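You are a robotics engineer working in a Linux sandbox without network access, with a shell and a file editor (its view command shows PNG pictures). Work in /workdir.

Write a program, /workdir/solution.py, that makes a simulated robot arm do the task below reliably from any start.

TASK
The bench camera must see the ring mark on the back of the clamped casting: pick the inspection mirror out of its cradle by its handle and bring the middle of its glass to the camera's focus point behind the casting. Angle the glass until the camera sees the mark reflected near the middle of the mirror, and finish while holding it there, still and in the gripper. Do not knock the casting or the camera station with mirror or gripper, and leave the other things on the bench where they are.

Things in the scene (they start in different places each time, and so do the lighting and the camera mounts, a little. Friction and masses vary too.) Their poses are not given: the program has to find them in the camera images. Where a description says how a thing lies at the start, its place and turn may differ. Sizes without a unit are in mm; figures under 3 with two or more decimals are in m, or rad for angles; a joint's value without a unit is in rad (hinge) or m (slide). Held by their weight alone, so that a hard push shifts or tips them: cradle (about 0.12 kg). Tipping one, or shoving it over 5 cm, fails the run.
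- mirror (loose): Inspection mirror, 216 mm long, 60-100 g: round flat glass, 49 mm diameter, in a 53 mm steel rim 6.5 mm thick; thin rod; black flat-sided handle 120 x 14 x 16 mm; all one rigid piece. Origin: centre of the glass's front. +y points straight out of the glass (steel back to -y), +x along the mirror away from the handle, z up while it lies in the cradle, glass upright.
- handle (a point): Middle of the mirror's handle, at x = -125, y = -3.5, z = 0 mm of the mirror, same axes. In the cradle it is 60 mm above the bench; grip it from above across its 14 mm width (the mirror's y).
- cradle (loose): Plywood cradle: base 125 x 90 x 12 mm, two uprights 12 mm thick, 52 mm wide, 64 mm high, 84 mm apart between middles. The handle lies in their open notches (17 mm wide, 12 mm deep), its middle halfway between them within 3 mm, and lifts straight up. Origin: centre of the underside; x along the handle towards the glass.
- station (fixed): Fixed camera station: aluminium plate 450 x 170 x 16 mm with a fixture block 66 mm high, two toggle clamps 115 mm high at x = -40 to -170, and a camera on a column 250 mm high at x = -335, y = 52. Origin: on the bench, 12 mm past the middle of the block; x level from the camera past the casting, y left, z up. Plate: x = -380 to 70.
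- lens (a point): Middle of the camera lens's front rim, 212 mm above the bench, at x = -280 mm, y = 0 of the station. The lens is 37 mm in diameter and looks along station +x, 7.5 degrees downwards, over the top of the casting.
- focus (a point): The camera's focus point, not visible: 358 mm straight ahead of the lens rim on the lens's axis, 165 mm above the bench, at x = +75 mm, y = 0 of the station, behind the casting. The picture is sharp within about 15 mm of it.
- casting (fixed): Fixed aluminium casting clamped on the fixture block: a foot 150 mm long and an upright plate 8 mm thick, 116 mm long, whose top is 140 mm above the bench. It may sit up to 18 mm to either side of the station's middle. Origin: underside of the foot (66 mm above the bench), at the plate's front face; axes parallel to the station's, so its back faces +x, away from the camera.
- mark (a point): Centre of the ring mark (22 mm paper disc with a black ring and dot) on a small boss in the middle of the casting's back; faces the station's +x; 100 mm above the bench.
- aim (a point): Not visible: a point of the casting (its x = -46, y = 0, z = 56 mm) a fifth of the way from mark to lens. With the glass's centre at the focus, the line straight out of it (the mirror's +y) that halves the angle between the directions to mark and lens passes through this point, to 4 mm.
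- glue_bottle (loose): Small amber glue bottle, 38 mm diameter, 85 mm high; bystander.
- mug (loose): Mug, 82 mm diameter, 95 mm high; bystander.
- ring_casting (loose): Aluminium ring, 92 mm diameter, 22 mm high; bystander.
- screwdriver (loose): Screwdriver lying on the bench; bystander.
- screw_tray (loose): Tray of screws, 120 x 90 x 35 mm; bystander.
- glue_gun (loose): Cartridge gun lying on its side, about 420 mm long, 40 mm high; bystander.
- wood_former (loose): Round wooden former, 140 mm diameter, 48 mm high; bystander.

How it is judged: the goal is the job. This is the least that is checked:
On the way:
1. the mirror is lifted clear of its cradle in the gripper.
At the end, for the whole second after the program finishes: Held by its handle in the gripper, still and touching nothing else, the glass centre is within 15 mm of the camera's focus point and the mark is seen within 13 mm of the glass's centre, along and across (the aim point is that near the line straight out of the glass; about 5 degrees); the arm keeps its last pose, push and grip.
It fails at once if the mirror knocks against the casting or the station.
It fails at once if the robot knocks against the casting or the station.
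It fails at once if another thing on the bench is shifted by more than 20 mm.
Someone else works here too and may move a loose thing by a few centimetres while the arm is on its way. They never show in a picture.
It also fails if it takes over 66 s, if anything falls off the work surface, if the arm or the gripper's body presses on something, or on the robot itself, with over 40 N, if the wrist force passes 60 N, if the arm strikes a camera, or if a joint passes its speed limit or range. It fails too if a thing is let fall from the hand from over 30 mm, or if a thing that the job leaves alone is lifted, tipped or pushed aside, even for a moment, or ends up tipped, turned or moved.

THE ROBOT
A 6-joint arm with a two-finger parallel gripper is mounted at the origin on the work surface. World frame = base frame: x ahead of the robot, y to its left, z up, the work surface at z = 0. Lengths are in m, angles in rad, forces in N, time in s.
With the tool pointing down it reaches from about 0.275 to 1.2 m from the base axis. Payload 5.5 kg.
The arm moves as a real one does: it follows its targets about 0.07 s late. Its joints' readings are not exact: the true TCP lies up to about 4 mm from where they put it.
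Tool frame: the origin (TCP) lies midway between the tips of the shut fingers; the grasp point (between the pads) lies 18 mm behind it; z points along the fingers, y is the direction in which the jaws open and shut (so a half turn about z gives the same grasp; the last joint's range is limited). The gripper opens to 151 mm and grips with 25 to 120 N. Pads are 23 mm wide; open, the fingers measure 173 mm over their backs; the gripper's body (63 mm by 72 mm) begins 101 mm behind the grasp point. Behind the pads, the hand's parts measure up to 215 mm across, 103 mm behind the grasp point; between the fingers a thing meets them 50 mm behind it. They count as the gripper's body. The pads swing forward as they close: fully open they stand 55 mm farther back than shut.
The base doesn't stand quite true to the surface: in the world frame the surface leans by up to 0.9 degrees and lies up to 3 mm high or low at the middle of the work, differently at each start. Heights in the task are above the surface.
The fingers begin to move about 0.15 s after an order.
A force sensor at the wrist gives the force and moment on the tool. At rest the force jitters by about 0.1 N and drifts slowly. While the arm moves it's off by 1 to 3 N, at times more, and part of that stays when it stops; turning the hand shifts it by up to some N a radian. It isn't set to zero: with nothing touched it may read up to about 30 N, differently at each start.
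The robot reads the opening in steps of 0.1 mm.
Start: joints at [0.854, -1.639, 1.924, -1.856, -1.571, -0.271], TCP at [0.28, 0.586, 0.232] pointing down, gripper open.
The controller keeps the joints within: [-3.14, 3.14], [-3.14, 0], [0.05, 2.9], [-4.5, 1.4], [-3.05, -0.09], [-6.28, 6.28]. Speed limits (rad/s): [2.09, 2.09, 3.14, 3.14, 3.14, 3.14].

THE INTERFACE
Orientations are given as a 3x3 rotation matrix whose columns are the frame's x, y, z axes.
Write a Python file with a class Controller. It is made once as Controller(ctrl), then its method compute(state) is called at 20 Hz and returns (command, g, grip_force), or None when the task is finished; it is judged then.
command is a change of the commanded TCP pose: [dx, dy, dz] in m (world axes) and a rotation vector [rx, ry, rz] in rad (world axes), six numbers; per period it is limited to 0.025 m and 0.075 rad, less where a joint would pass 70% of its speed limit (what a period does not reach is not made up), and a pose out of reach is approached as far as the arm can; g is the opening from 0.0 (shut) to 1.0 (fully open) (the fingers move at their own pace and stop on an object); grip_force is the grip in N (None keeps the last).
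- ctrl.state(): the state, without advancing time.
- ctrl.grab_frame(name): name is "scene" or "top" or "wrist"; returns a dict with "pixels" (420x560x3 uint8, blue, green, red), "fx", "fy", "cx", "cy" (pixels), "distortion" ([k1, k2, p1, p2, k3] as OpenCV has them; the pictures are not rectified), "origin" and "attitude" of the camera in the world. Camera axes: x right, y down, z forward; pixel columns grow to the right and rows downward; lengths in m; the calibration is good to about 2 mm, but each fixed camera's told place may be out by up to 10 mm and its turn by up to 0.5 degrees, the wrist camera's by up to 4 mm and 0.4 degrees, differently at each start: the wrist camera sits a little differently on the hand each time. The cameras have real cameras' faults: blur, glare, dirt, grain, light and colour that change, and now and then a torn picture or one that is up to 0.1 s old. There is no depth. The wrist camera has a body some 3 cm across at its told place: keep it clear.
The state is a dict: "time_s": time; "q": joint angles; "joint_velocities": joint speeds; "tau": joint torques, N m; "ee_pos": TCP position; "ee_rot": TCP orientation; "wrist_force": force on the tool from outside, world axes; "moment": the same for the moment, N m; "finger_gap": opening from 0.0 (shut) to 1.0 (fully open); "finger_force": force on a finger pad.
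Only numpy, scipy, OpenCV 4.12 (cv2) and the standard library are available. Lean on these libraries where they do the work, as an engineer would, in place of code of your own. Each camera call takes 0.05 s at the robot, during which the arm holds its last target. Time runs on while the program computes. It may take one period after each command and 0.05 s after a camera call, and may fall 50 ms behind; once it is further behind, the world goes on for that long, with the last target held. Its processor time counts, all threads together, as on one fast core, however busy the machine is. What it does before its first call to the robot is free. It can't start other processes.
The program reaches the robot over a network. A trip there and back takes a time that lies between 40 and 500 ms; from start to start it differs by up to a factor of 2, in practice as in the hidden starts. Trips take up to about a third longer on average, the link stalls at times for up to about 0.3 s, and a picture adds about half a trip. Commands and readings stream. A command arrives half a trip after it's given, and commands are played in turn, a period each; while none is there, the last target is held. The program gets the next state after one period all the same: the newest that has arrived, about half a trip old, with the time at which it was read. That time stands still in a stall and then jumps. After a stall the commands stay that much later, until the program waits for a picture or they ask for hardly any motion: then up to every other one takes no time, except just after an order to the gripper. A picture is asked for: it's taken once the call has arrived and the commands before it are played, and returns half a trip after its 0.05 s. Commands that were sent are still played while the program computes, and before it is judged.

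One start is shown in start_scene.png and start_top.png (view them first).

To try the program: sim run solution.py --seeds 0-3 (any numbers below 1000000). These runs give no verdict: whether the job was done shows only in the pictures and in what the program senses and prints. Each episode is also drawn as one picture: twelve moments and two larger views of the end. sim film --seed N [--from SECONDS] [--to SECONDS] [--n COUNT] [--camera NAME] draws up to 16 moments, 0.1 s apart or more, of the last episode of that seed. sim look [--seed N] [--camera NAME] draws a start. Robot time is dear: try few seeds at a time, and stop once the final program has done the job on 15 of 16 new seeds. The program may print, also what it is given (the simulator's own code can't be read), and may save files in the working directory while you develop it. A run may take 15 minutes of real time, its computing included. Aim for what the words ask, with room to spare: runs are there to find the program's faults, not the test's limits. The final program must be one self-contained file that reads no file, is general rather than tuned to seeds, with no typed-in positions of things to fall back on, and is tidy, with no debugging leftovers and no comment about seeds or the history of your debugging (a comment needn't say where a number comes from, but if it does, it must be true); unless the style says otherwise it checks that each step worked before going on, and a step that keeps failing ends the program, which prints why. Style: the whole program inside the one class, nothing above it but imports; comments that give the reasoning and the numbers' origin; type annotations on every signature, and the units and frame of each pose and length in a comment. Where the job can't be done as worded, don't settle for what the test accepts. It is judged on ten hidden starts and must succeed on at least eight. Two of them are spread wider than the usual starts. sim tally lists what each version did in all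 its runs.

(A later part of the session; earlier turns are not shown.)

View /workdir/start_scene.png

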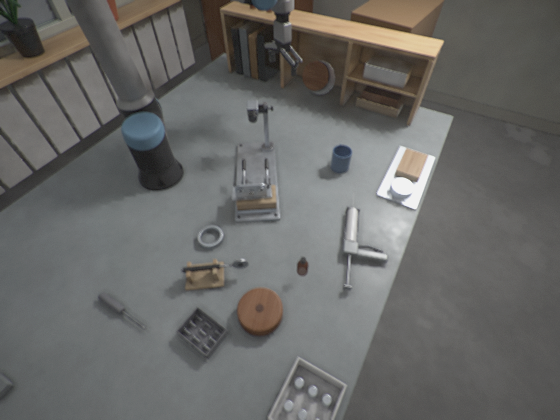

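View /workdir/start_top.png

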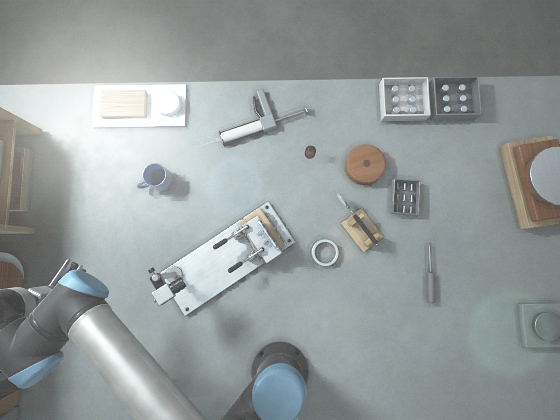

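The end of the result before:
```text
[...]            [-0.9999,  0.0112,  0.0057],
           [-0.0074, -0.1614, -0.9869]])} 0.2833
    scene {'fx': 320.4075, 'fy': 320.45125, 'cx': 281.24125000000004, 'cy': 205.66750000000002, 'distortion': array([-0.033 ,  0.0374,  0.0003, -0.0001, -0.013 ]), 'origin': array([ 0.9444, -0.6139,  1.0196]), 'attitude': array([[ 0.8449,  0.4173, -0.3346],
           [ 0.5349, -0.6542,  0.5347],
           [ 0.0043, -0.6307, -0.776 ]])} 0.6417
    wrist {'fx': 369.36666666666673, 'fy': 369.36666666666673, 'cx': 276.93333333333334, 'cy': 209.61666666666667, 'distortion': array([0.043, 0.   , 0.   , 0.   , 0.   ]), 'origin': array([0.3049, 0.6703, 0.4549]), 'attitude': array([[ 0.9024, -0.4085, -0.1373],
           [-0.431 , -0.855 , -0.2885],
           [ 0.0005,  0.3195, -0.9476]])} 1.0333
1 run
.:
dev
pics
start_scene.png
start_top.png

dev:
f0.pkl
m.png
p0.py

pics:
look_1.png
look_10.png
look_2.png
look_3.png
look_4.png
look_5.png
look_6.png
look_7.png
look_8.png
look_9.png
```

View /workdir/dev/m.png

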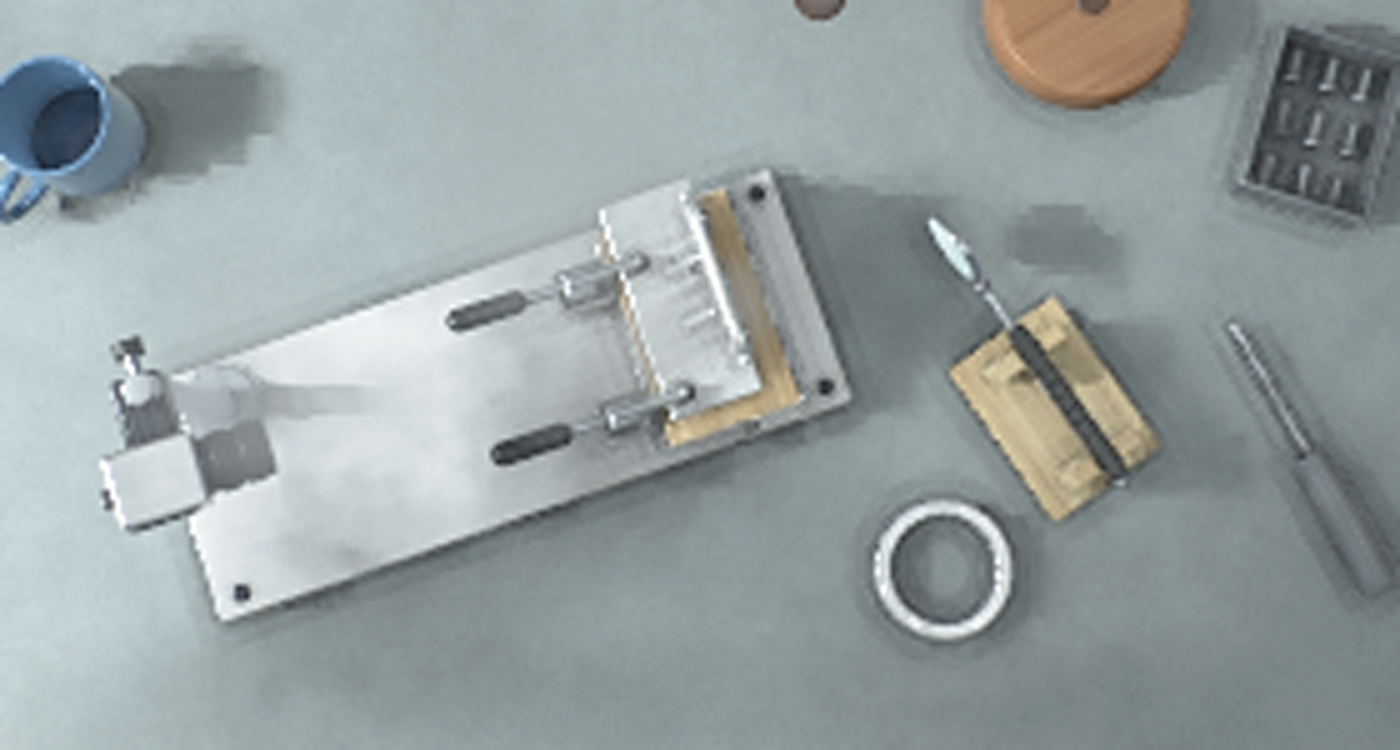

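```bash
cd /workdir; cat > dev/p1.py <<'E'
import numpy as np, pickle, time
from scipy.spatial.transform import Rotation as Ro
def Rz(a): return Ro.from_euler('z',a).as_matrix()
class Controller:
    def __init__(s, ctrl):
        s.c=ctrl; s.gen=None; s.g=1.0; s.out=[]
    def compute(s, st):
        s.st=st
        if s.gen is None:
            s.p=st['ee_pos'].copy(); s.R=st['ee_rot'].copy(); s.gen=s.run()
        c=next(s.gen,None)
        return None if c is None else (c,s.g,60.)
    def move(s,p,R):
        d=p-s.p; r=Ro.from_matrix(R@s.R.T).as_rotvec()
        n=int(max(np.linalg.norm(d)/0.02*1.57,np.linalg.norm(r)/0.05*1.57,10))
        u=(1-np.cos(np.linspace(0,np.pi,n+1)))/2
        for k in np.diff(u): yield np.r_[d*k,r*k]
        s.p=p;s.R=R
        for i in range(8): yield np.zeros(6)
    def grab(s,n):
        f=s.c.grab_frame(n); f['st']=s.c.state(); f['name']=n; s.out.append(f)
        print(n,f['st']['time_s'],(f['st']['ee_pos']-s.p).round(4),Ro.from_matrix(f['st']['ee_rot']@s.R.T).as_rotvec().round(4),f['st']['q'].round(2),f['st']['finger_gap'])
        return f
    def run(s):
        f=s.grab('top'); s.grab('scene'); w=s.grab('wrist')
        cam=s.R.T@(w['origin']-s.p)
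        def bp(u,v,z):
            u=u/5+140-.4; v=v/5+160-.4
            d=f['attitude']@[(u-f['cx'])/f['fx'],(v-f['cy'])/f['fy'],1]; return f['origin']+d*(z-f['origin'][2])/d[2]
        a,b,c=bp(770,170,.016),bp(850,403,.016),bp(225,622,.016)
        x=b-c; S=Rz(np.arctan2(x[1],x[0])); o=(a+b)/2-S[:,0]*.07; o[2]=0
        h0,h1=bp(1120,478,.068),bp(1018,328,.068); x=h1-h0; M=Rz(np.arctan2(x[1],x[0])); h=(h0+h1)/2; h[2]=0
        print(o,S,h,M)
        D=np.diag([1,-1,-1.])
        for cp,tilt,g in (((-.13,.07,.55),0,1),((0.0,.05,.47),0,1),((.2,.05,.42),25,1),((.25,.04,.33),45,.3)):
            s.g=g
            R=S@Ro.from_euler('y',tilt,degrees=True).as_matrix()@Rz(np.pi/2)@D
            p=o+S@cp-R@cam
            if cp[0]<0: yield from s.move(s.p+[0,0,.11],s.R)
            yield from s.move(p,R); s.grab('wrist')
        for z,dx in ((.22,.02),(.13,.02),(.09,.01)):
            yield from s.move(h+M@[dx,0,z],M@D); s.grab('wrist')
        pickle.dump((s.out,o,S,h,M),open('/workdir/dev/f1.pkl','wb'))
E
sim run dev/p1.py --seeds 0; python3 -c "
import cv2,pickle,numpy as np
F=pickle.load(open('dev/f1.pkl','rb'))[0]
I=[cv2.resize(f['pixels'],None,fx=1.7,fy=1.7,interpolation=cv2.INTER_CUBIC) for f in F]
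cv2.imwrite('dev/m.png',np.vstack([np.hstack(I[3:5]),np.hstack(I[5:7])]))
cv2.imwrite('dev/m2.png',np.vstack([np.hstack(I[7:9]),np.hstack([I[9],I[1]])]))"
```

View /workdir/dev/m.png

View /workdir/dev/m2.png

```text
seed 0: ran (15.0 s)
  peaks (forces smoothed over 0.04 s; joint_speed as a share of its limit): {'wrist_N': 4.18, 'joint_speed': 0.45}
  printed:
    top 0.2833 [0. 0. 0.] [ 0. -0. -0.] [ 0.85 -1.64  1.92 -1.86 -1.57 -0.27] 1.0004310344827587
    scene 0.6417 [-0.  0. -0.] [-0. -0. -0.] [ 0.85 -1.64  1.92 -1.86 -1.57 -0.27] 1.0004310344827587
    wrist 1.0333 [-0.  0.  0.] [ 0. -0.  0.] [ 0.85 -1.64  1.92 -1.86 -1.57 -0.27] 1.0004310344827587
    [ 0.48692699 -0.04215591  0.        ] [[ 0.31798488  0.94809578  0.        ]
     [-0.94809578  0.31798488 -0.        ]
     [-0.          0.          1.        ]] [ 0.42500346 -0.27444321  0.        ] [[ 0.84238618 -0.53887431  0.        ]
     [ 0.53887431  0.84238618  0.        ]
     [ 0.          0.          1.        ]]
    wrist 4.825 [0. 0. 0.] [-0. -0. -0.] [-0.26 -2.06  2.05 -1.56 -1.57 -0.59] 1.0004310344827587
    wrist 6.225 [-0.  0. -0.] [ 0.  0. -0.] [-0.53 -2.    2.16 -1.73 -1.57 -0.86] 1.0004310344827587
    wrist 7.6667 [0. 0. 0.] [-0. -0. -0.] [-0.82 -1.64  1.95 -1.47 -1.39 -1.18] 1.0004310344827587
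    wrist 8.9333 [0. 0. 0.] [-0. -0. -0.] [-0.89 -1.43  1.9  -1.29 -1.32 -1.31] 0.29965517241379314
    wrist 11.0 [-0.  0.  0.] [-0. -0. -0.] [-0.88 -1.88  2.14 -1.83 -1.57 -1.45] 0.29965517241379314
    wrist 12.275 [0. 0. 0.] [-0. -0. -0.] [-0.88 -1.82  2.26 -2.01 -1.57 -1.45] 0.29965517241379314
    wrist 13.5917 [0. 0. 0.] [-0. -0. -0.] [-0.9  -1.79  2.32 -2.1  -1.57 -1.47] 0.29965517241379314
seed 0 drawn, picture: /workdir/pics/film_2_0.png
1 run
```

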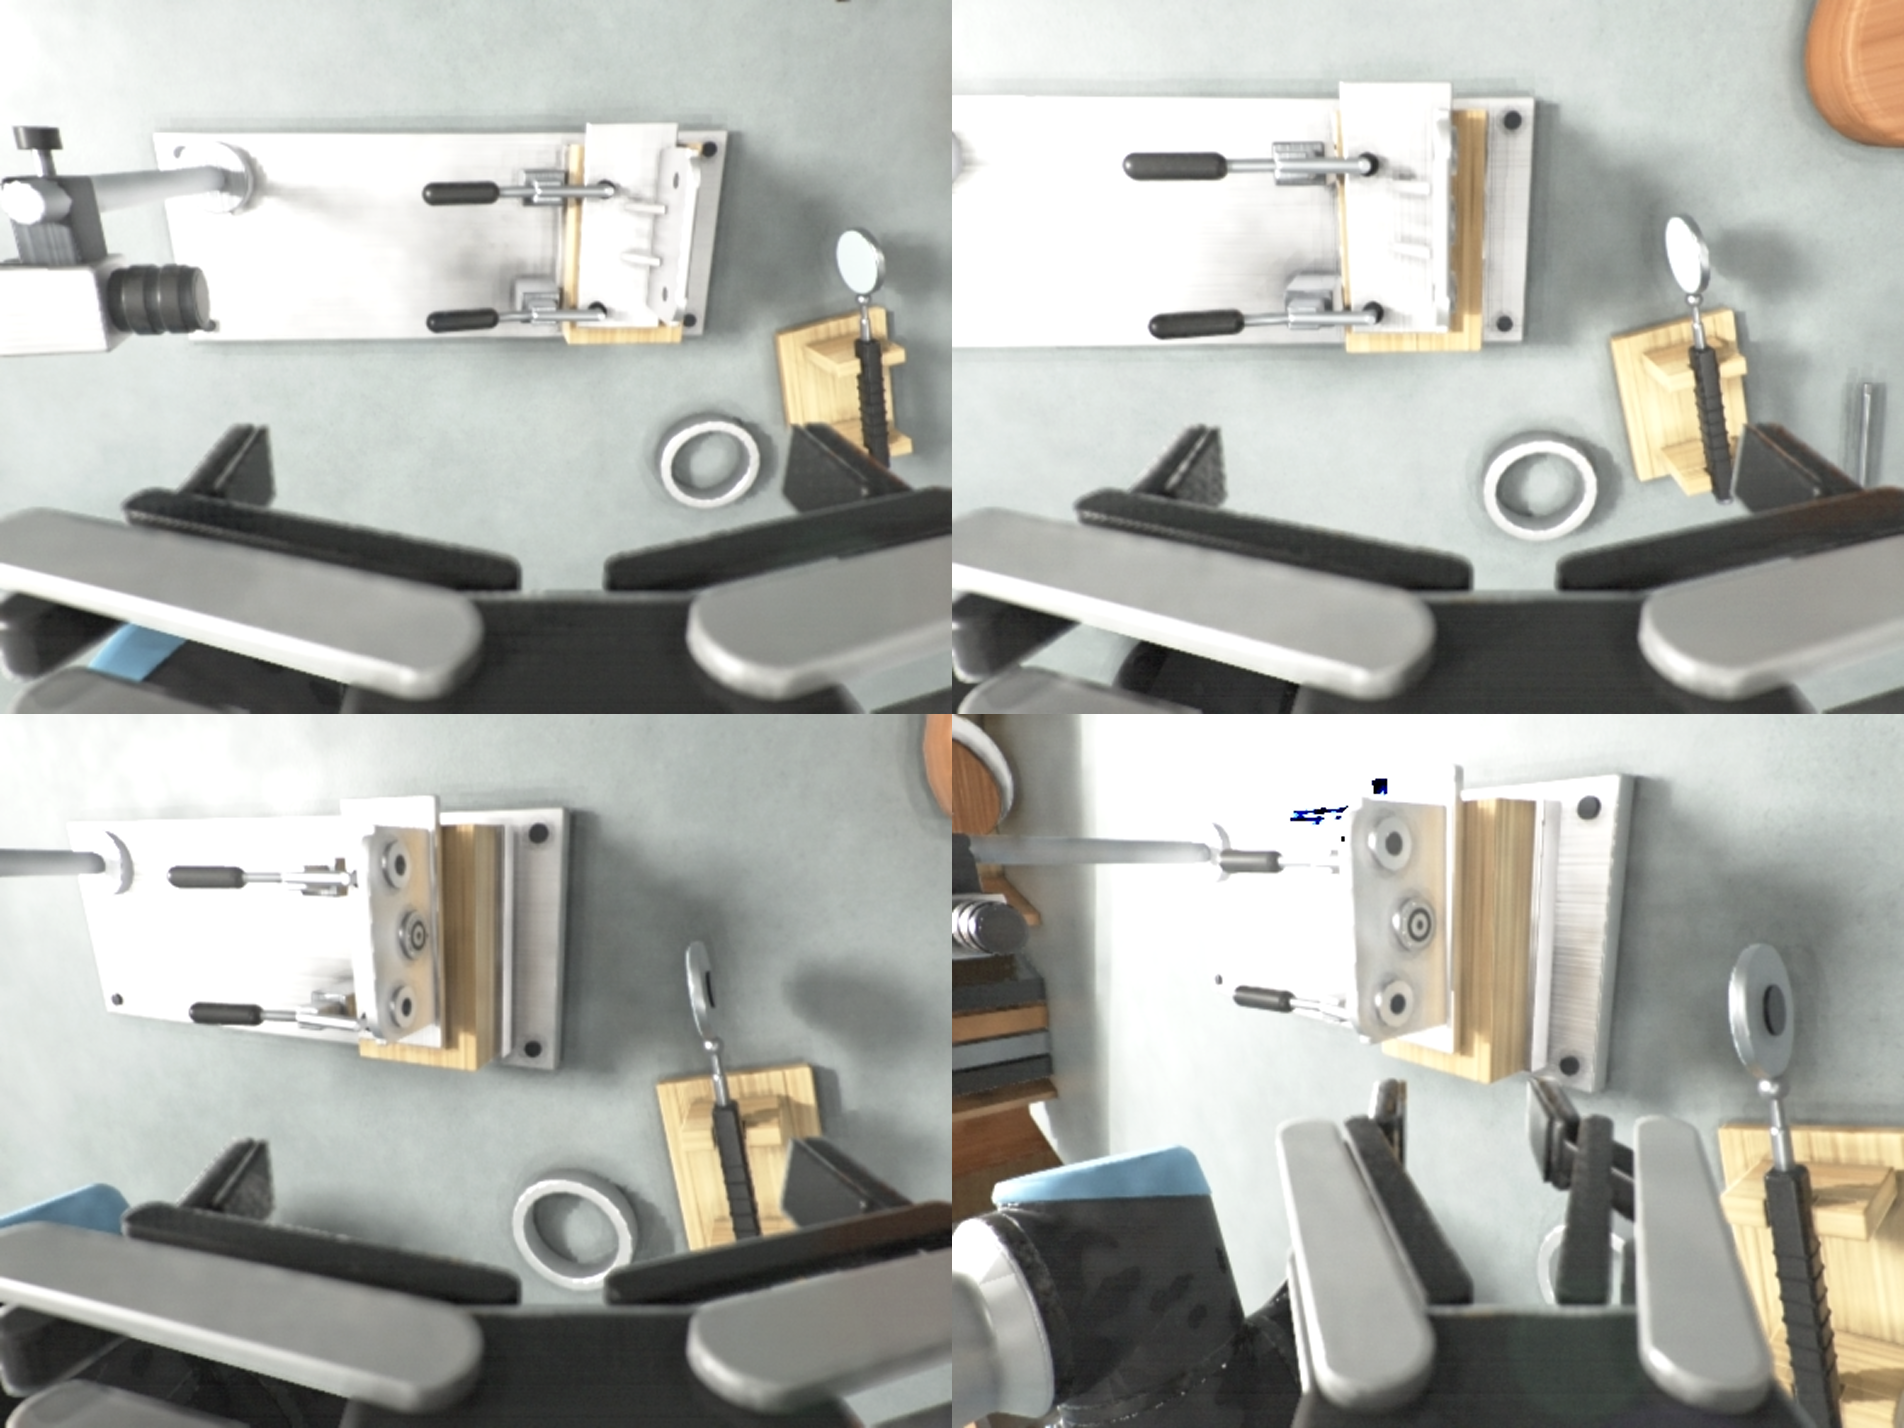

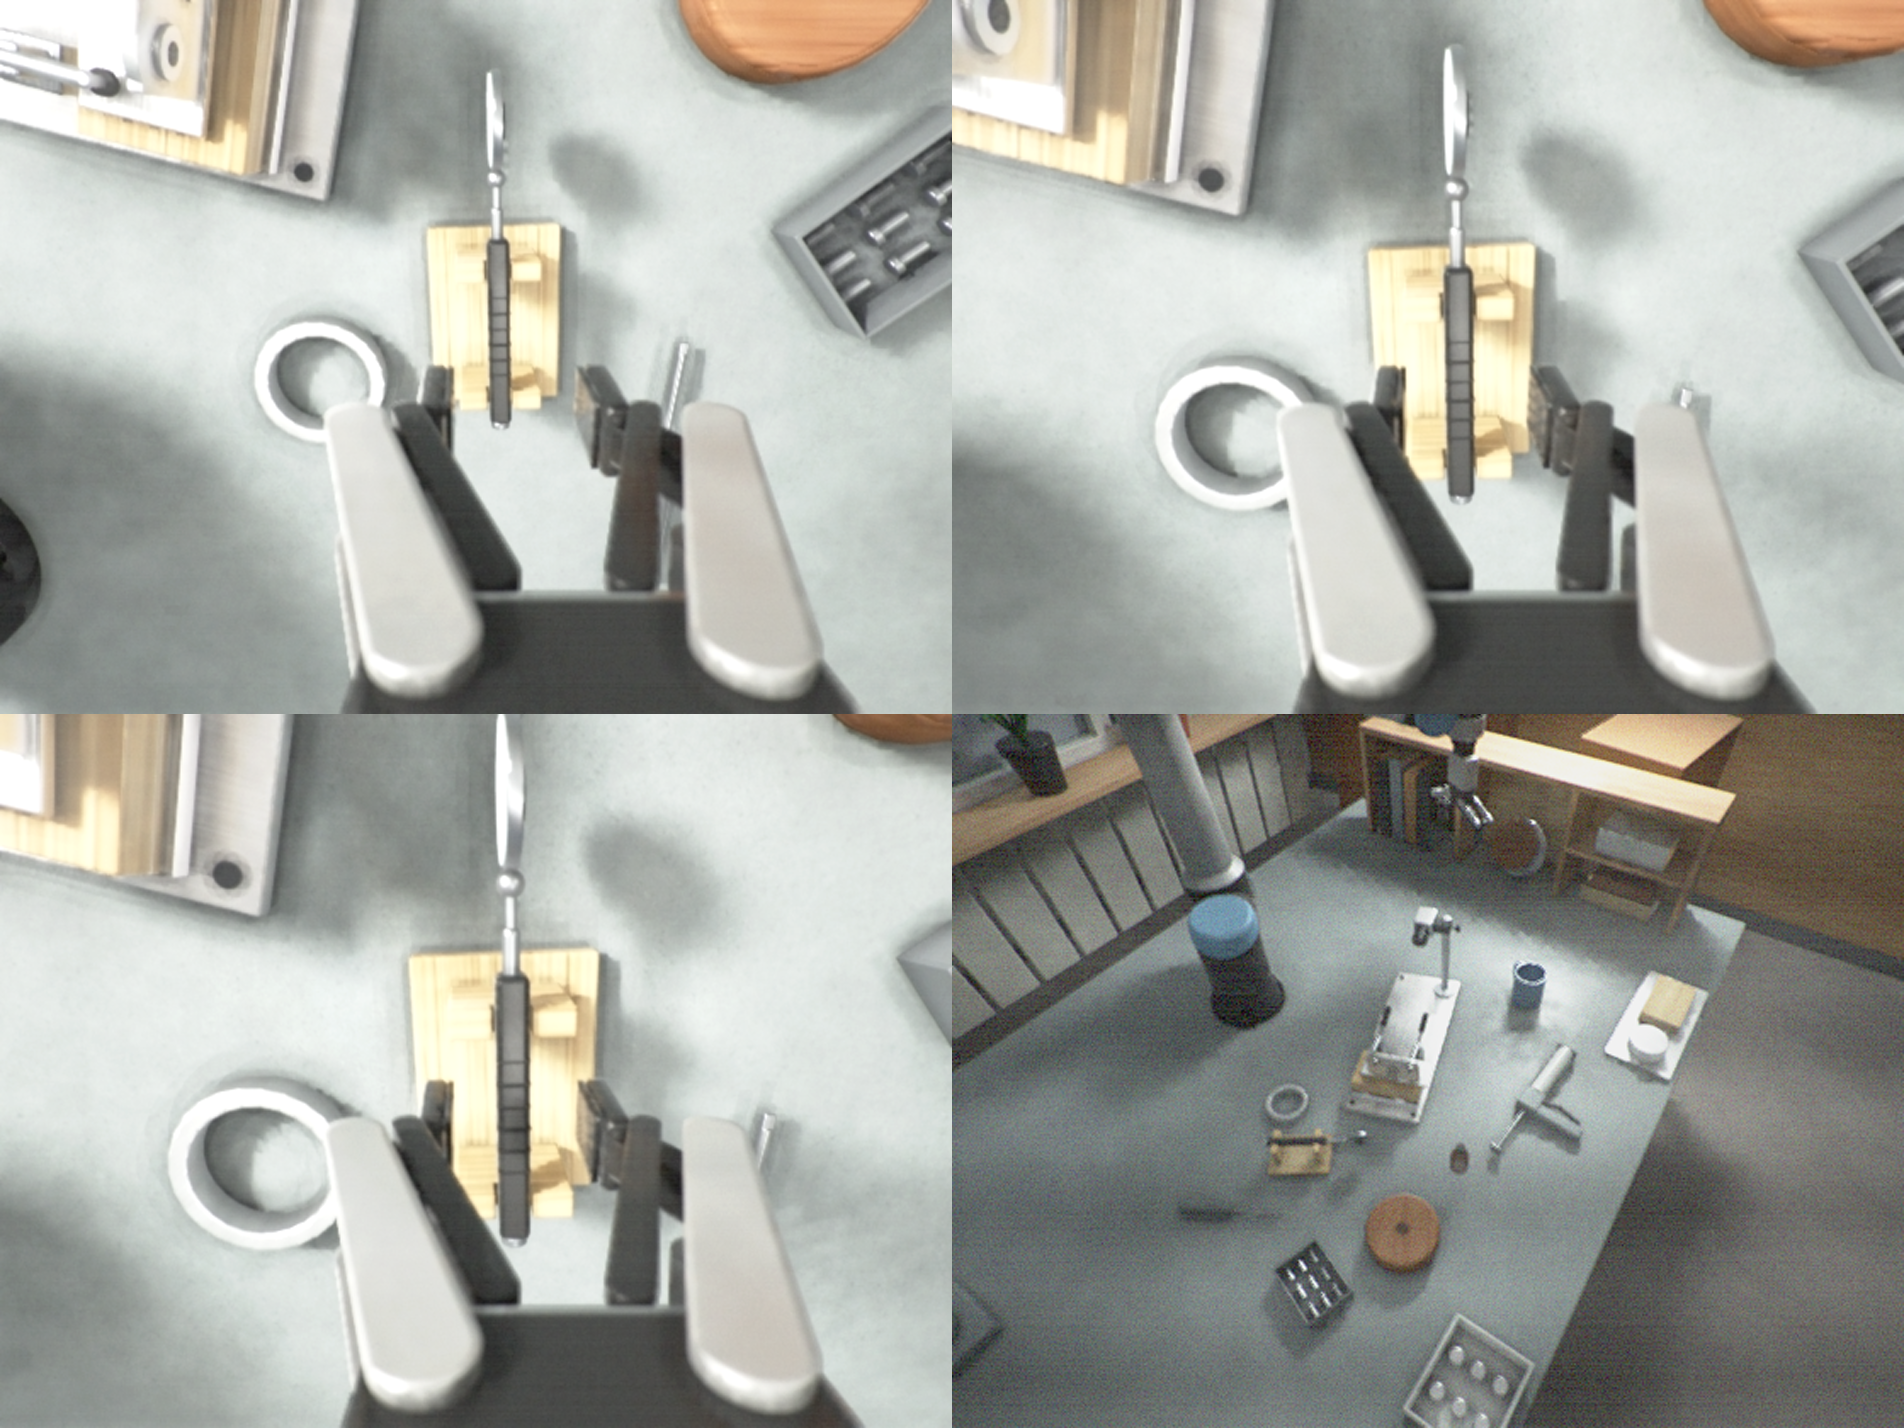

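```bash
cd /workdir; cat > dev/tri.py <<'E'
import cv2,pickle,numpy as np
from scipy.optimize import least_squares
from scipy.spatial.transform import Rotation as Ro
np.set_printoptions(precision=1,suppress=True)
F,o,S,h,M=pickle.load(open('dev/f1.pkl','rb'))
off={3:(0,0),4:(952,0),5:(0,714),6:(952,714),7:(0,0),8:(952,0),9:(0,714)}
P=dict(cNW={3:(155,131),5:(68,822)},cNE={3:(728,130),4:(1535,97),5:(563,808),6:(1622,775)},cSW={3:(190,340),5:(108,1011)},cSE={3:(701,334),4:(1524,341),5:(555,1068),6:(1592,1090)},
bNE={3:(709,149),4:(1512,120),5:(538,832),6:(1589,807)},bSE={3:(690,320),4:(1504,324),5:(533,1048),6:(1569,1065),7:(303,172),8:(1211,179),9:(227,875)},bSW={3:(212,326),5:(117,999),6:(1218,980)},
hN0={3:(423,194),4:(1123,166),5:(168,877)},hN1={3:(499,192),4:(1227,165),5:(244,877)},hS0={3:(427,322),4:(1148,326),5:(189,1012)},hS1={3:(498,319),4:(1244,322),5:(263,1014)},
hN={3:(461,193),4:(1175,165.5),5:(206,877),6:(1251,861)},hS={3:(462.5,320.5),4:(1196,324),5:(226,1013),6:(1262,998)},
oN={5:(400,863),6:(1393,842),7:(173,50),8:(999,12)},oS={5:(405,1006),6:(1397,1003),7:(173,50),8:(999,12)},mark={5:(418,936),6:(1419,925)},lens={3:(202,299),6:(1003,928)},
wSE={3:(681,343),4:(1480,350),5:(476,1071),6:(1490,1082)},wSW={3:(567,344),4:(1347,352),5:(360,1057)},wNE={4:(1483,111),5:(475,825),6:(1497,799)},
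fNE={3:(677,123),4:(1451,83),5:(436,796)},fNW={3:(586,124),4:(1340,82),5:(341,799)},fSE={4:(1449,331),5:(438,1047)},fSW={3:(579,326),4:(1349,331)})
del P['oN'][7],P['oN'][8]
def px(v,p): return (np.array(p,float)-off[v]+.5)/1.7-.5
def proj(f,X):
    R=f['attitude'].T; K=np.array([[f['fx'],0,f['cx']],[0,f['fy'],f['cy']],[0,0,1]])
    return cv2.projectPoints(np.atleast_2d(X),cv2.Rodrigues(R)[0],-R@f['origin'],K,f['distortion'])[0].reshape(-1,2)
W={}
for k,ob in P.items():
    r=least_squares(lambda X:np.concatenate([proj(F[v],X)[0]-px(v,p) for v,p in ob.items()]),o); W[k]=(r.x,np.abs(r.fun).max())
known=dict(cNW=(-380,85,16),cNE=(70,85,16),cSW=(-380,-85,16),cSE=(70,-85,16),lens=(-280,0,212))
A=np.array(list(known.values()))/1e3; B=np.array([W[k][0] for k in known])
R=Ro.align_vectors(B-B.mean(0),A-A.mean(0))[0]; t=B.mean(0)-R.apply(A.mean(0))
print(R.as_euler('xyz',degrees=True),t*1e3,o*1e3)
for k in W: print(k,R.inv().apply(W[k][0]-t)*1e3,round(W[k][1],2))
E
python3 dev/tri.py; for s in $(seq 8 39); do sim look --seed $s --camera top >/dev/null; done; ls pics | wc -l; sim tally
```

```text
[  0.3   0.7 -71.1] [482.5 -47.4  -0.4] [486.9 -42.2   0. ]
cNW [-380.6   85.4   15.6] 0.47
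cNE [71.  84.3 15.4] 0.71
cSW [-380.   -84.9   16.3] 0.09
cSE [ 71.  -84.3  15.8] 1.09
bNE [56.2 70.5 19. ] 0.53
bSE [ 56.4 -70.4  19.9] 0.39
bSW [-357.7  -70.7   20.5] 0.37
hN0 [-167.3   45.   108. ] 0.55
hN1 [-115.    45.3   96. ] 0.39
hS0 [-167.2  -44.8  109.1] 0.5
hS1 [-115.   -46.1   94.6] 0.88
hN [-142.    45.   100.3] 0.5
hS [-141.7  -45.6  101.4] 0.35
oN [ 12.5  53.6 117.4] 0.28
oS [ 13.1 -22.2 118.9] 1.2
mark [ 12.6  14.2 100.7] 0.06
lens [-281.5   -0.5  212.9] 0.81
wSE [ 33.9 -75.2  66.5] 0.91
wSW [-56.7 -76.6  66. ] 0.56
wNE [32.2 73.8 64.5] 0.75
fNE [12.  89.3 72.4] 0.28
fNW [-52.2  89.8  73.5] 0.51
fSE [ 12.1 -58.5  78.5] 0.02
fSW [-52.  -55.5  85.6] 0.27
43
version 1, dev/p0.py: 1 runs, on seeds 0; peak wrist force 0 N, highest fall 0 mm, largest shift of a thing to be left alone 0 mm
version 2, dev/p1.py: 1 runs, on seeds 0; peak wrist force 4 N, highest fall 0 mm, largest shift of a thing to be left alone 0 mm
The program as it stands hasn't run.
```

```bash
cd /workdir; cat > solution.py <<'E'
from typing import Any, Generator, NamedTuple, Optional

import cv2
import numpy as np
from scipy.optimize import least_squares
from scipy.spatial.transform import Rotation


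class Controller:
    """Takes the inspection mirror from its cradle and holds it at the bench camera's focus.

    The top camera only says roughly where station and cradle are. Everything that needs
    accuracy is measured with the wrist camera, by fitting the outlines of known parts to its
    pictures. Station, mirror and gripped mirror are all seen with the hand turned about as it
    is at the end, so most of the error in the camera's mounting cancels.

    Lengths are in m, angles in rad, forces in N and times in s unless a comment says otherwise.
    A pose is a 4x4 matrix from the named frame to the world, unless a comment names another.
    The handle frame has the mirror's axes and its origin in the middle of the handle.
    """

    class Failure(Exception):
        """A step did not work, and trying again did not help or would not be safe."""

    class Part(NamedTuple):
        """A convex piece of a thing whose outline shows in a picture."""
        name: str
        points: np.ndarray  # (n, 3), m, frame of the thing; the part is their convex hull
        cue: str            # the image of a view that is higher inside the outline than outside

    # --- Station frame, m. From the task, except where marked as measured: those were
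    # triangulated from wrist pictures, relative to the plate's corners and the lens.
    FOCUS = np.array([0.075, 0.0, 0.165])
    LENS = np.array([-0.280, 0.0, 0.212])
    LENS_AXIS = np.array([np.cos(np.radians(7.5)), 0.0, -np.sin(np.radians(7.5))])
    BOLTS = ((0.056, 0.0705, 0.0195), (0.056, -0.0705, 0.0195), (-0.358, -0.0705, 0.0195))  # measured
    BLOCK = ((-0.057, -0.075, 0.026), (0.033, 0.075, 0.066))  # its plywood, opposite corners; measured
    # --- Points of the casting when it sits in the station's middle: station frame, m.
    AIM = np.array([-0.046, 0.0, 0.122])
    MARK = np.array([0.0125, 0.0, 0.100])                      # x measured
    BORES = ((0.0125, 0.038, 0.118), (0.0125, -0.038, 0.118))  # dark holes beside the mark; measured
    # --- Mirror, from the task.
    GLASS = np.array([0.125, 0.0035, 0.0])  # centre of the glass: handle frame, m
    HANDLE_HEIGHT = 0.060                   # m above the bench while in the cradle
    HANDLE_WIDTH = 0.014                    # m

    # --- Gripper.
    DOWN = np.diag([1.0, -1.0, -1.0, 1.0])  # tool in a z-up frame: same x, fingers pointing down
    FULL_GAP = 0.151                        # m
    APPROACH_GAP = 0.050                    # m: 18 mm clear each side, pads nearly fully forward
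    PAD_SETBACK = 0.018                     # m from the TCP back to the grasp point
    GRIP_FORCE = 80.0                       # N: firm, as only friction keeps the glass from sagging
    GRIP_AHEAD = 0.008                      # m, handle x: shortens the glass's lever, and still
                                            # leaves 16 mm between pad and upright

    # --- Motion.
    PERIOD = 0.05         # s
    FAST = 0.35           # m/s at the peak of a move; the interface allows 0.5
    SLOW = 0.08           # m/s at the peak of a move close to things
    TURN_RATE = 0.9       # rad/s at the peak of a move; the interface allows 1.5
    TRAVEL_HEIGHT = 0.33  # m, world z of the TCP: 80 mm over the station's column
    LAST_TRY = 42.0       # s: a pick begun later could not be finished within the 66 s allowed

    def __init__(self, ctrl: Any) -> None:
        cv2.setNumThreads(1)  # the processor time of all threads is charged
        self.ctrl = ctrl
        self.state: dict = {}
        self.target = np.eye(4)  # commanded TCP pose: the sum of all commands sent
        self.mount = np.eye(4)   # pose of the wrist camera in the tool frame
        self.opening = 1.0       # commanded opening, 0 (shut) to 1
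        self.station_parts = self.model_station()
        self.casting_parts = self.model_casting()
        self.handle_part = self.Part("handle", self.box((-0.060, -0.007, -0.008), (0.060, 0.007, 0.008)), "dark")
        # The cradle's base in the handle frame, m.
        self.base_part = self.Part("base", self.box((-0.0625, -0.045, -0.060), (0.0625, 0.045, -0.048)), "wood")
        self.steps = self.job()

    def compute(self, state: dict) -> Optional[tuple[np.ndarray, float, float]]:
        """Advances the job by one period."""
        self.state = state
        try:
            return next(self.steps), self.opening, self.GRIP_FORCE
        except StopIteration:
            print("Done: the mirror is held at the focus, angled to show the mark.")
        except self.Failure as failure:
            print(f"Stopped: {failure}.")
        return None

    # ------------------------------------------------------------------ the job

    def job(self) -> Generator[np.ndarray, None, None]:
        """The whole task. Like all the steps below, it yields one command per period."""
        yield np.zeros(6)

    # ------------------------------------------------------------------ models

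    def model_station(self) -> list[Part]:
        return []

    def model_casting(self) -> list[Part]:
        return []

    def pattern_station(self) -> list[tuple]:
        """What the station looks like from above, as (cue, height, weight, points).

        Heights and (x, y) points are in m, station frame. The weights add up to 1, and a
        negative one marks where its cue should be absent.
        """
        grips = [(x, y) for x in (-0.158, -0.142, -0.126) for y in (-0.045, 0.045)]
        between = [(x, y) for x in (-0.158, -0.142, -0.126) for y in (-0.022, 0.0, 0.022)]
        sides = [(x, y) for x in np.linspace(-0.35, -0.08, 8) for y in (-0.085, 0.085)]
        ends = [(x, y) for x in (-0.380, 0.070) for y in np.linspace(-0.07, 0.07, 4)]
        return [("dark", 0.101, 0.30, grips),
                ("dark", 0.101, -0.20, between),
                ("dark", 0.016, 0.15, [bolt[:2] for bolt in self.BOLTS]),
                ("wood", 0.066, 0.20, [(0.024, y) for y in np.linspace(-0.065, 0.065, 6)]),
                ("along", 0.016, 0.25, sides),
                ("across", 0.016, 0.10, ends)]

    @staticmethod
    def pattern_cradle() -> list[tuple]:
        """The same for the cradle, in its frame: a black bar over a plywood rectangle."""
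        bar = [(x, 0.0) for x in np.linspace(-0.052, 0.052, 8)]
        base = [(x, y) for x in np.linspace(-0.055, 0.055, 5) for y in (-0.037, 0.037)]
        around = ([(x, y) for x in (-0.045, 0.0, 0.045) for y in (-0.056, 0.056)]
                  + [(x, y) for x in (-0.073, 0.073) for y in (-0.035, -0.020, 0.020, 0.035)])
        return [("dark", 0.064, 0.5, bar), ("wood", 0.012, 0.5, base), ("wood", 0.012, -0.5, around)]

    # ------------------------------------------------------------------ vision

    @staticmethod
    def prepare(frame: dict) -> dict:
        """Makes a view: the camera's frame plus its cue images, both in grey levels."""
        pixels = frame["pixels"].astype(np.float32)
        grey = pixels.mean(axis=2)
        # Most of a picture is grey bench, so the median tint is that of bench and light.
        smooth = cv2.GaussianBlur(pixels, (0, 0), 0.8)
        tint = (smooth[..., 2] + smooth[..., 1] - 2 * smooth[..., 0]) / (2 * smooth.mean(axis=2) + 40)
        grey = cv2.GaussianBlur(grey, (0, 0), 0.6)
        return {**frame, "light": grey, "dark": 255 - grey, "wood": 255 * (tint - np.median(tint[::4, ::4]))}

    @staticmethod
    def project(view: dict, points: np.ndarray) -> np.ndarray:
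        """World points (..., 3), m, to pixels (..., 2); cv2.projectPoints is too slow for whole maps."""
        local = (points - view["origin"]) @ view["attitude"]
        depth = np.maximum(local[..., 2], 1e-3)
        x, y = local[..., 0] / depth, local[..., 1] / depth
        k1, k2, p1, p2, k3 = view["distortion"]
        r2 = x * x + y * y
        radial = 1 + r2 * (k1 + r2 * (k2 + r2 * k3))
        u = x * radial + 2 * p1 * x * y + p2 * (r2 + 2 * x * x)
        v = y * radial + 2 * p2 * x * y + p1 * (r2 + 2 * y * y)
        return np.stack([view["fx"] * u + view["cx"], view["fy"] * v + view["cy"]], axis=-1)

    @staticmethod
    def sample(image: np.ndarray, pixels: np.ndarray) -> np.ndarray:
        """The image's values at the pixel positions (n, m, 2)."""
        return cv2.remap(image, pixels.astype(np.float32), None, cv2.INTER_LINEAR, borderMode=cv2.BORDER_REPLICATE)

    def layer(self, view: dict, grid: np.ndarray, height: float, cell: float) -> dict:
        """The view's cues, 0 to 1, on a level map: world (x, y) grid, world z and cell size in m."""
        pixels = self.project(view, np.dstack([grid, np.full(grid.shape[:2], height)]))
        # In the logarithm a contrast is the same in light and shade.
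        light = np.log(self.sample(view["light"], pixels) + 10)
        # The black hat keeps dark things narrower than 26 mm: handle, clamp grips and bolts.
        kernel = cv2.getStructuringElement(cv2.MORPH_ELLIPSE, (int(0.026 / cell) | 1,) * 2)
        slope = np.stack([cv2.Sobel(light, cv2.CV_32F, 1, 0), cv2.Sobel(light, cv2.CV_32F, 0, 1)]) / 4
        # Each cue saturates at a modest contrast, so that no single glaring spot wins.
        return {"dark": np.clip(cv2.morphologyEx(light, cv2.MORPH_BLACKHAT, kernel) / 0.45, 0, 1),
                "wood": np.clip(self.sample(view["wood"], pixels) / 45, 0, 1),
                "slope": slope / (np.hypot(*slope) + 0.08)}

    def search(self, view: dict, pattern: list[tuple], centre: np.ndarray, reach: float, cell: float,
               yaws: np.ndarray) -> tuple[np.ndarray, float]:
        """Tries the pattern at every yaw (rad, world) and every cell within reach (m) of centre.

        centre is a world point, m. Returns the best pose, on z = 0, and its score (1 is perfect).
        """
        count = int(reach / cell)
        margin = int(max(np.hypot(*point) for *_, points in pattern for point in points) / cell) + 2
        axis = np.arange(-count - margin, count + margin + 1) * cell
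        grid = np.dstack(np.meshgrid(axis, axis)) + centre[:2]
        layers = {height: self.layer(view, grid, height, cell) for height in {entry[1] for entry in pattern}}
        size = 2 * count + 1
        best_pose, best_score = np.eye(4), -np.inf
        for yaw in yaws:
            cos, sin = float(np.cos(yaw)), float(np.sin(yaw))
            scores = np.zeros((size, size), np.float32)
            for cue, height, weight, points in pattern:
                if cue in ("along", "across"):  # an edge that runs along or across the thing's x
                    dx, dy = layers[height]["slope"]
                    image = np.abs(cos * dy - sin * dx) - np.abs(cos * dx + sin * dy)
                    weight = weight if cue == "along" else -weight
                else:
                    image = layers[height][cue]
                corners = np.rint(np.array(points) @ [[cos, sin], [-sin, cos]] / cell).astype(int) + margin
                for col, row in corners:
                    cv2.scaleAdd(image[row:row + size, col:col + size], weight / len(points), scores, scores)
            _, score, _, (col, row) = cv2.minMaxLoc(scores)
            if score > best_score:
                best_pose, best_score = self.pose((*grid[row + margin, col + margin], 0.0), (0, 0, yaw)), score
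        return best_pose, best_score

    # ------------------------------------------------------------------ geometry

    @staticmethod
    def pose(position: Any = (0, 0, 0), turn: Any = (0, 0, 0)) -> np.ndarray:
        """A pose from a position (m) and a rotation vector (rad), both in the parent frame."""
        matrix = np.eye(4)
        matrix[:3, :3] = Rotation.from_rotvec(turn).as_matrix()
        matrix[:3, 3] = position
        return matrix

    @staticmethod
    def box(low: tuple, high: tuple) -> np.ndarray:
        """The corners of the box between two opposite corners (m, any frame)."""
        return np.stack(np.meshgrid(*zip(low, high)), axis=-1).reshape(-1, 3)
E
cat > dev/t_top.py <<'E'
import sys,time,pickle,cv2,numpy as np
sys.path.insert(0,'.')
from solution import Controller
C=Controller(None); f=pickle.load(open('dev/f0.pkl','rb'))['top']
T=[]
for n in [f'pics/look_{i}.png' for i in list(range(1,9))+list(range(11,43))]+['start_top.png']:
    im=cv2.imread(n); v=C.prepare({**f,'pixels':im}); t=time.process_time()
    c=np.array([.6,0])
    S,a=C.search(v,C.pattern_station(),c,.5,.004,np.radians(np.arange(0,360,2.5)))
    M,b=C.search(v,C.pattern_cradle(),c,.65,.004,np.radians(np.arange(0,180,5)))
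    t=time.process_time()-t
    # runner-up with the true thing painted out
    def out(P,lo,hi):
        m=np.zeros(im.shape[:2],np.uint8); cv2.fillConvexPoly(m,cv2.convexHull(C.project(v,C.box(lo,hi)@P[:3,:3].T+P[:3,3]).astype(np.int32)),255)
        return C.prepare({**f,'pixels':cv2.inpaint(im,m,3,cv2.INPAINT_TELEA)})
    a2=C.search(out(S,(-.2,-.1,0),(.08,.1,.1)),C.pattern_station(),c,.5,.004,np.radians(np.arange(0,360,2.5)))[1]
    b2=C.search(out(M,(-.07,-.055,0),(.07,.055,.06)),C.pattern_cradle(),c,.65,.004,np.radians(np.arange(0,180,5)))[1]
    print(n,f'{a:.2f}/{a2:.2f} {b:.2f}/{b2:.2f} t{t:.2f}',S[:2,3].round(3),round(np.degrees(np.arctan2(S[1,0],S[0,0]))),M[:2,3].round(3),round(np.degrees(np.arctan2(M[1,0],M[0,0]))))
    for P,lo,hi in((S,(-.38,-.085,.016),(.07,.085,.016)),(M,(-.0625,-.045,.012),(.0625,.045,.012))):
        cv2.polylines(im,[cv2.convexHull(np.rint(C.project(v,C.box(lo,hi)@P[:3,:3].T+P[:3,3])).astype(np.int32))],True,(0,0,255))
    T.append(im[110:330,110:440])
T.append(T[0]*0)
cv2.imwrite('dev/m.png',np.vstack([np.hstack(T[k:k+6]) for k in range(0,42,6)]))
E
OMP_NUM_THREADS=1 python3 dev/t_top.py
```

View /workdir/dev/m.png

```text
pics/look_1.png 0.80/0.36 0.98/0.51 t0.28 [ 0.488 -0.044] -72 [ 0.428 -0.272] 35
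pics/look_2.png 0.84/0.43 0.99/0.50 t0.23 [0.58  0.024] -65 [ 0.548 -0.26 ] 60
pics/look_3.png 0.80/0.37 0.98/0.51 t0.28 [ 0.564 -0.016] -78 [ 0.472 -0.324] 40
pics/look_4.png 0.84/0.37 0.98/0.53 t0.29 [ 0.636 -0.02 ] -53 [ 0.452 -0.296] 55
pics/look_5.png 0.82/0.39 0.99/0.54 t0.26 [0.628 0.124] -35 [ 0.576 -0.412] 55
pics/look_6.png 0.84/0.37 0.92/0.52 t0.29 [0.588 0.184] -62 [ 0.38  -0.216] 45
pics/look_7.png 0.79/0.37 0.98/0.49 t0.26 [0.62 0.14] -43 [ 0.556 -0.248] 70
pics/look_8.png 0.88/0.37 0.99/0.54 t0.28 [0.636 0.168] -45 [ 0.54  -0.428] 45
pics/look_11.png 0.86/0.42 1.00/0.54 t0.27 [0.612 0.092] -45 [ 0.452 -0.28 ] 45
pics/look_12.png 0.76/0.34 0.81/0.54 t0.28 [0.608 0.096] -45 [ 0.388 -0.244] 40
pics/look_13.png 0.80/0.39 0.99/0.60 t0.25 [0.648 0.144] -48 [ 0.456 -0.184] 50
pics/look_14.png 0.32/0.30 0.81/0.37 t0.27 [ 0.748 -0.304] 38 [ 0.58  -0.408] 60
pics/look_15.png 0.88/0.38 0.99/0.53 t0.27 [0.588 0.244] -68 [ 0.48  -0.328] 60
pics/look_16.png 0.81/0.37 0.97/0.50 t0.27 [0.636 0.04 ] -58 [ 0.516 -0.32 ] 70
pics/look_17.png 0.81/0.37 0.94/0.50 t0.28 [0.68 0.14] -48 [ 0.408 -0.344] 35
pics/look_18.png 0.79/0.39 0.97/0.50 t0.24 [0.612 0.204] -38 [ 0.524 -0.316] 70
pics/look_19.png 0.84/0.37 0.99/0.55 t0.29 [0.576 0.016] -62 [ 0.464 -0.232] 70
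pics/look_20.png 0.87/0.32 1.00/0.52 t0.27 [0.572 0.016] -72 [ 0.524 -0.268] 60
pics/look_21.png 0.70/0.41 0.82/0.55 t0.25 [0.656 0.148] -53 [ 0.48  -0.372] 65
pics/look_22.png 0.90/0.33 0.98/0.50 t0.27 [0.608 0.276] -48 [ 0.468 -0.256] 55
pics/look_23.png 0.87/0.39 0.99/0.58 t0.28 [0.5   0.024] -68 [ 0.44  -0.312] 45
pics/look_24.png 0.87/0.37 0.99/0.56 t0.26 [0.568 0.184] -60 [ 0.48  -0.328] 65
pics/look_25.png 0.85/0.36 0.96/0.46 t0.26 [ 0.636 -0.1  ] -65 [ 0.396 -0.212] 40
pics/look_26.png 0.76/0.38 0.99/0.51 t0.25 [0.556 0.168] -62 [ 0.492 -0.32 ] 50
pics/look_27.png 0.88/0.33 0.98/0.56 t0.26 [0.62  0.024] -40 [ 0.42 -0.24] 50
pics/look_28.png 0.80/0.47 0.97/0.55 t0.28 [0.64  0.152] -30 [ 0.608 -0.428] 75
pics/look_29.png 0.80/0.36 0.96/0.52 t0.29 [0.58  0.152] -40 [ 0.528 -0.224] 45
pics/look_30.png 0.81/0.41 0.99/0.54 t0.27 [ 0.64  -0.004] -60 [ 0.6   -0.216] 40
pics/look_31.png 0.86/0.36 0.99/0.50 t0.29 [0.64  0.172] -53 [ 0.516 -0.288] 70
pics/look_32.png 0.87/0.38 0.99/0.54 t0.30 [0.624 0.14 ] -48 [ 0.568 -0.232] 65
pics/look_33.png 0.82/0.37 0.96/0.57 t0.28 [0.54  0.104] -38 [ 0.408 -0.192] 65
pics/look_34.png 0.81/0.38 0.97/0.56 t0.25 [0.592 0.096] -48 [ 0.416 -0.304] 80
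pics/look_35.png 0.81/0.34 0.82/0.50 t0.29 [0.536 0.184] -50 [ 0.556 -0.196] 60
pics/look_36.png 0.88/0.36 0.99/0.60 t0.27 [0.608 0.216] -35 [ 0.552 -0.32 ] 35
pics/look_37.png 0.85/0.33 1.00/0.47 t0.28 [0.516 0.04 ] -60 [ 0.464 -0.228] 65
pics/look_38.png 0.92/0.38 0.99/0.58 t0.26 [0.516 0.008] -60 [ 0.456 -0.292] 45
pics/look_39.png 0.90/0.35 0.97/0.48 t0.27 [0.588 0.028] -75 [ 0.484 -0.292] 50
pics/look_40.png 0.82/0.39 0.97/0.51 t0.25 [0.624 0.096] -55 [ 0.384 -0.296] 70
pics/look_41.png 0.83/0.36 0.99/0.61 t0.29 [ 0.564 -0.036] -70 [ 0.44  -0.376] 35
pics/look_42.png 0.73/0.34 0.70/0.51 t0.30 [0.66  0.136] -38 [ 0.5   -0.228] 65
start_top.png 0.88/0.34 0.87/0.47 t0.25 [0.456 0.02 ] -58 [ 0.464 -0.312] 35
```

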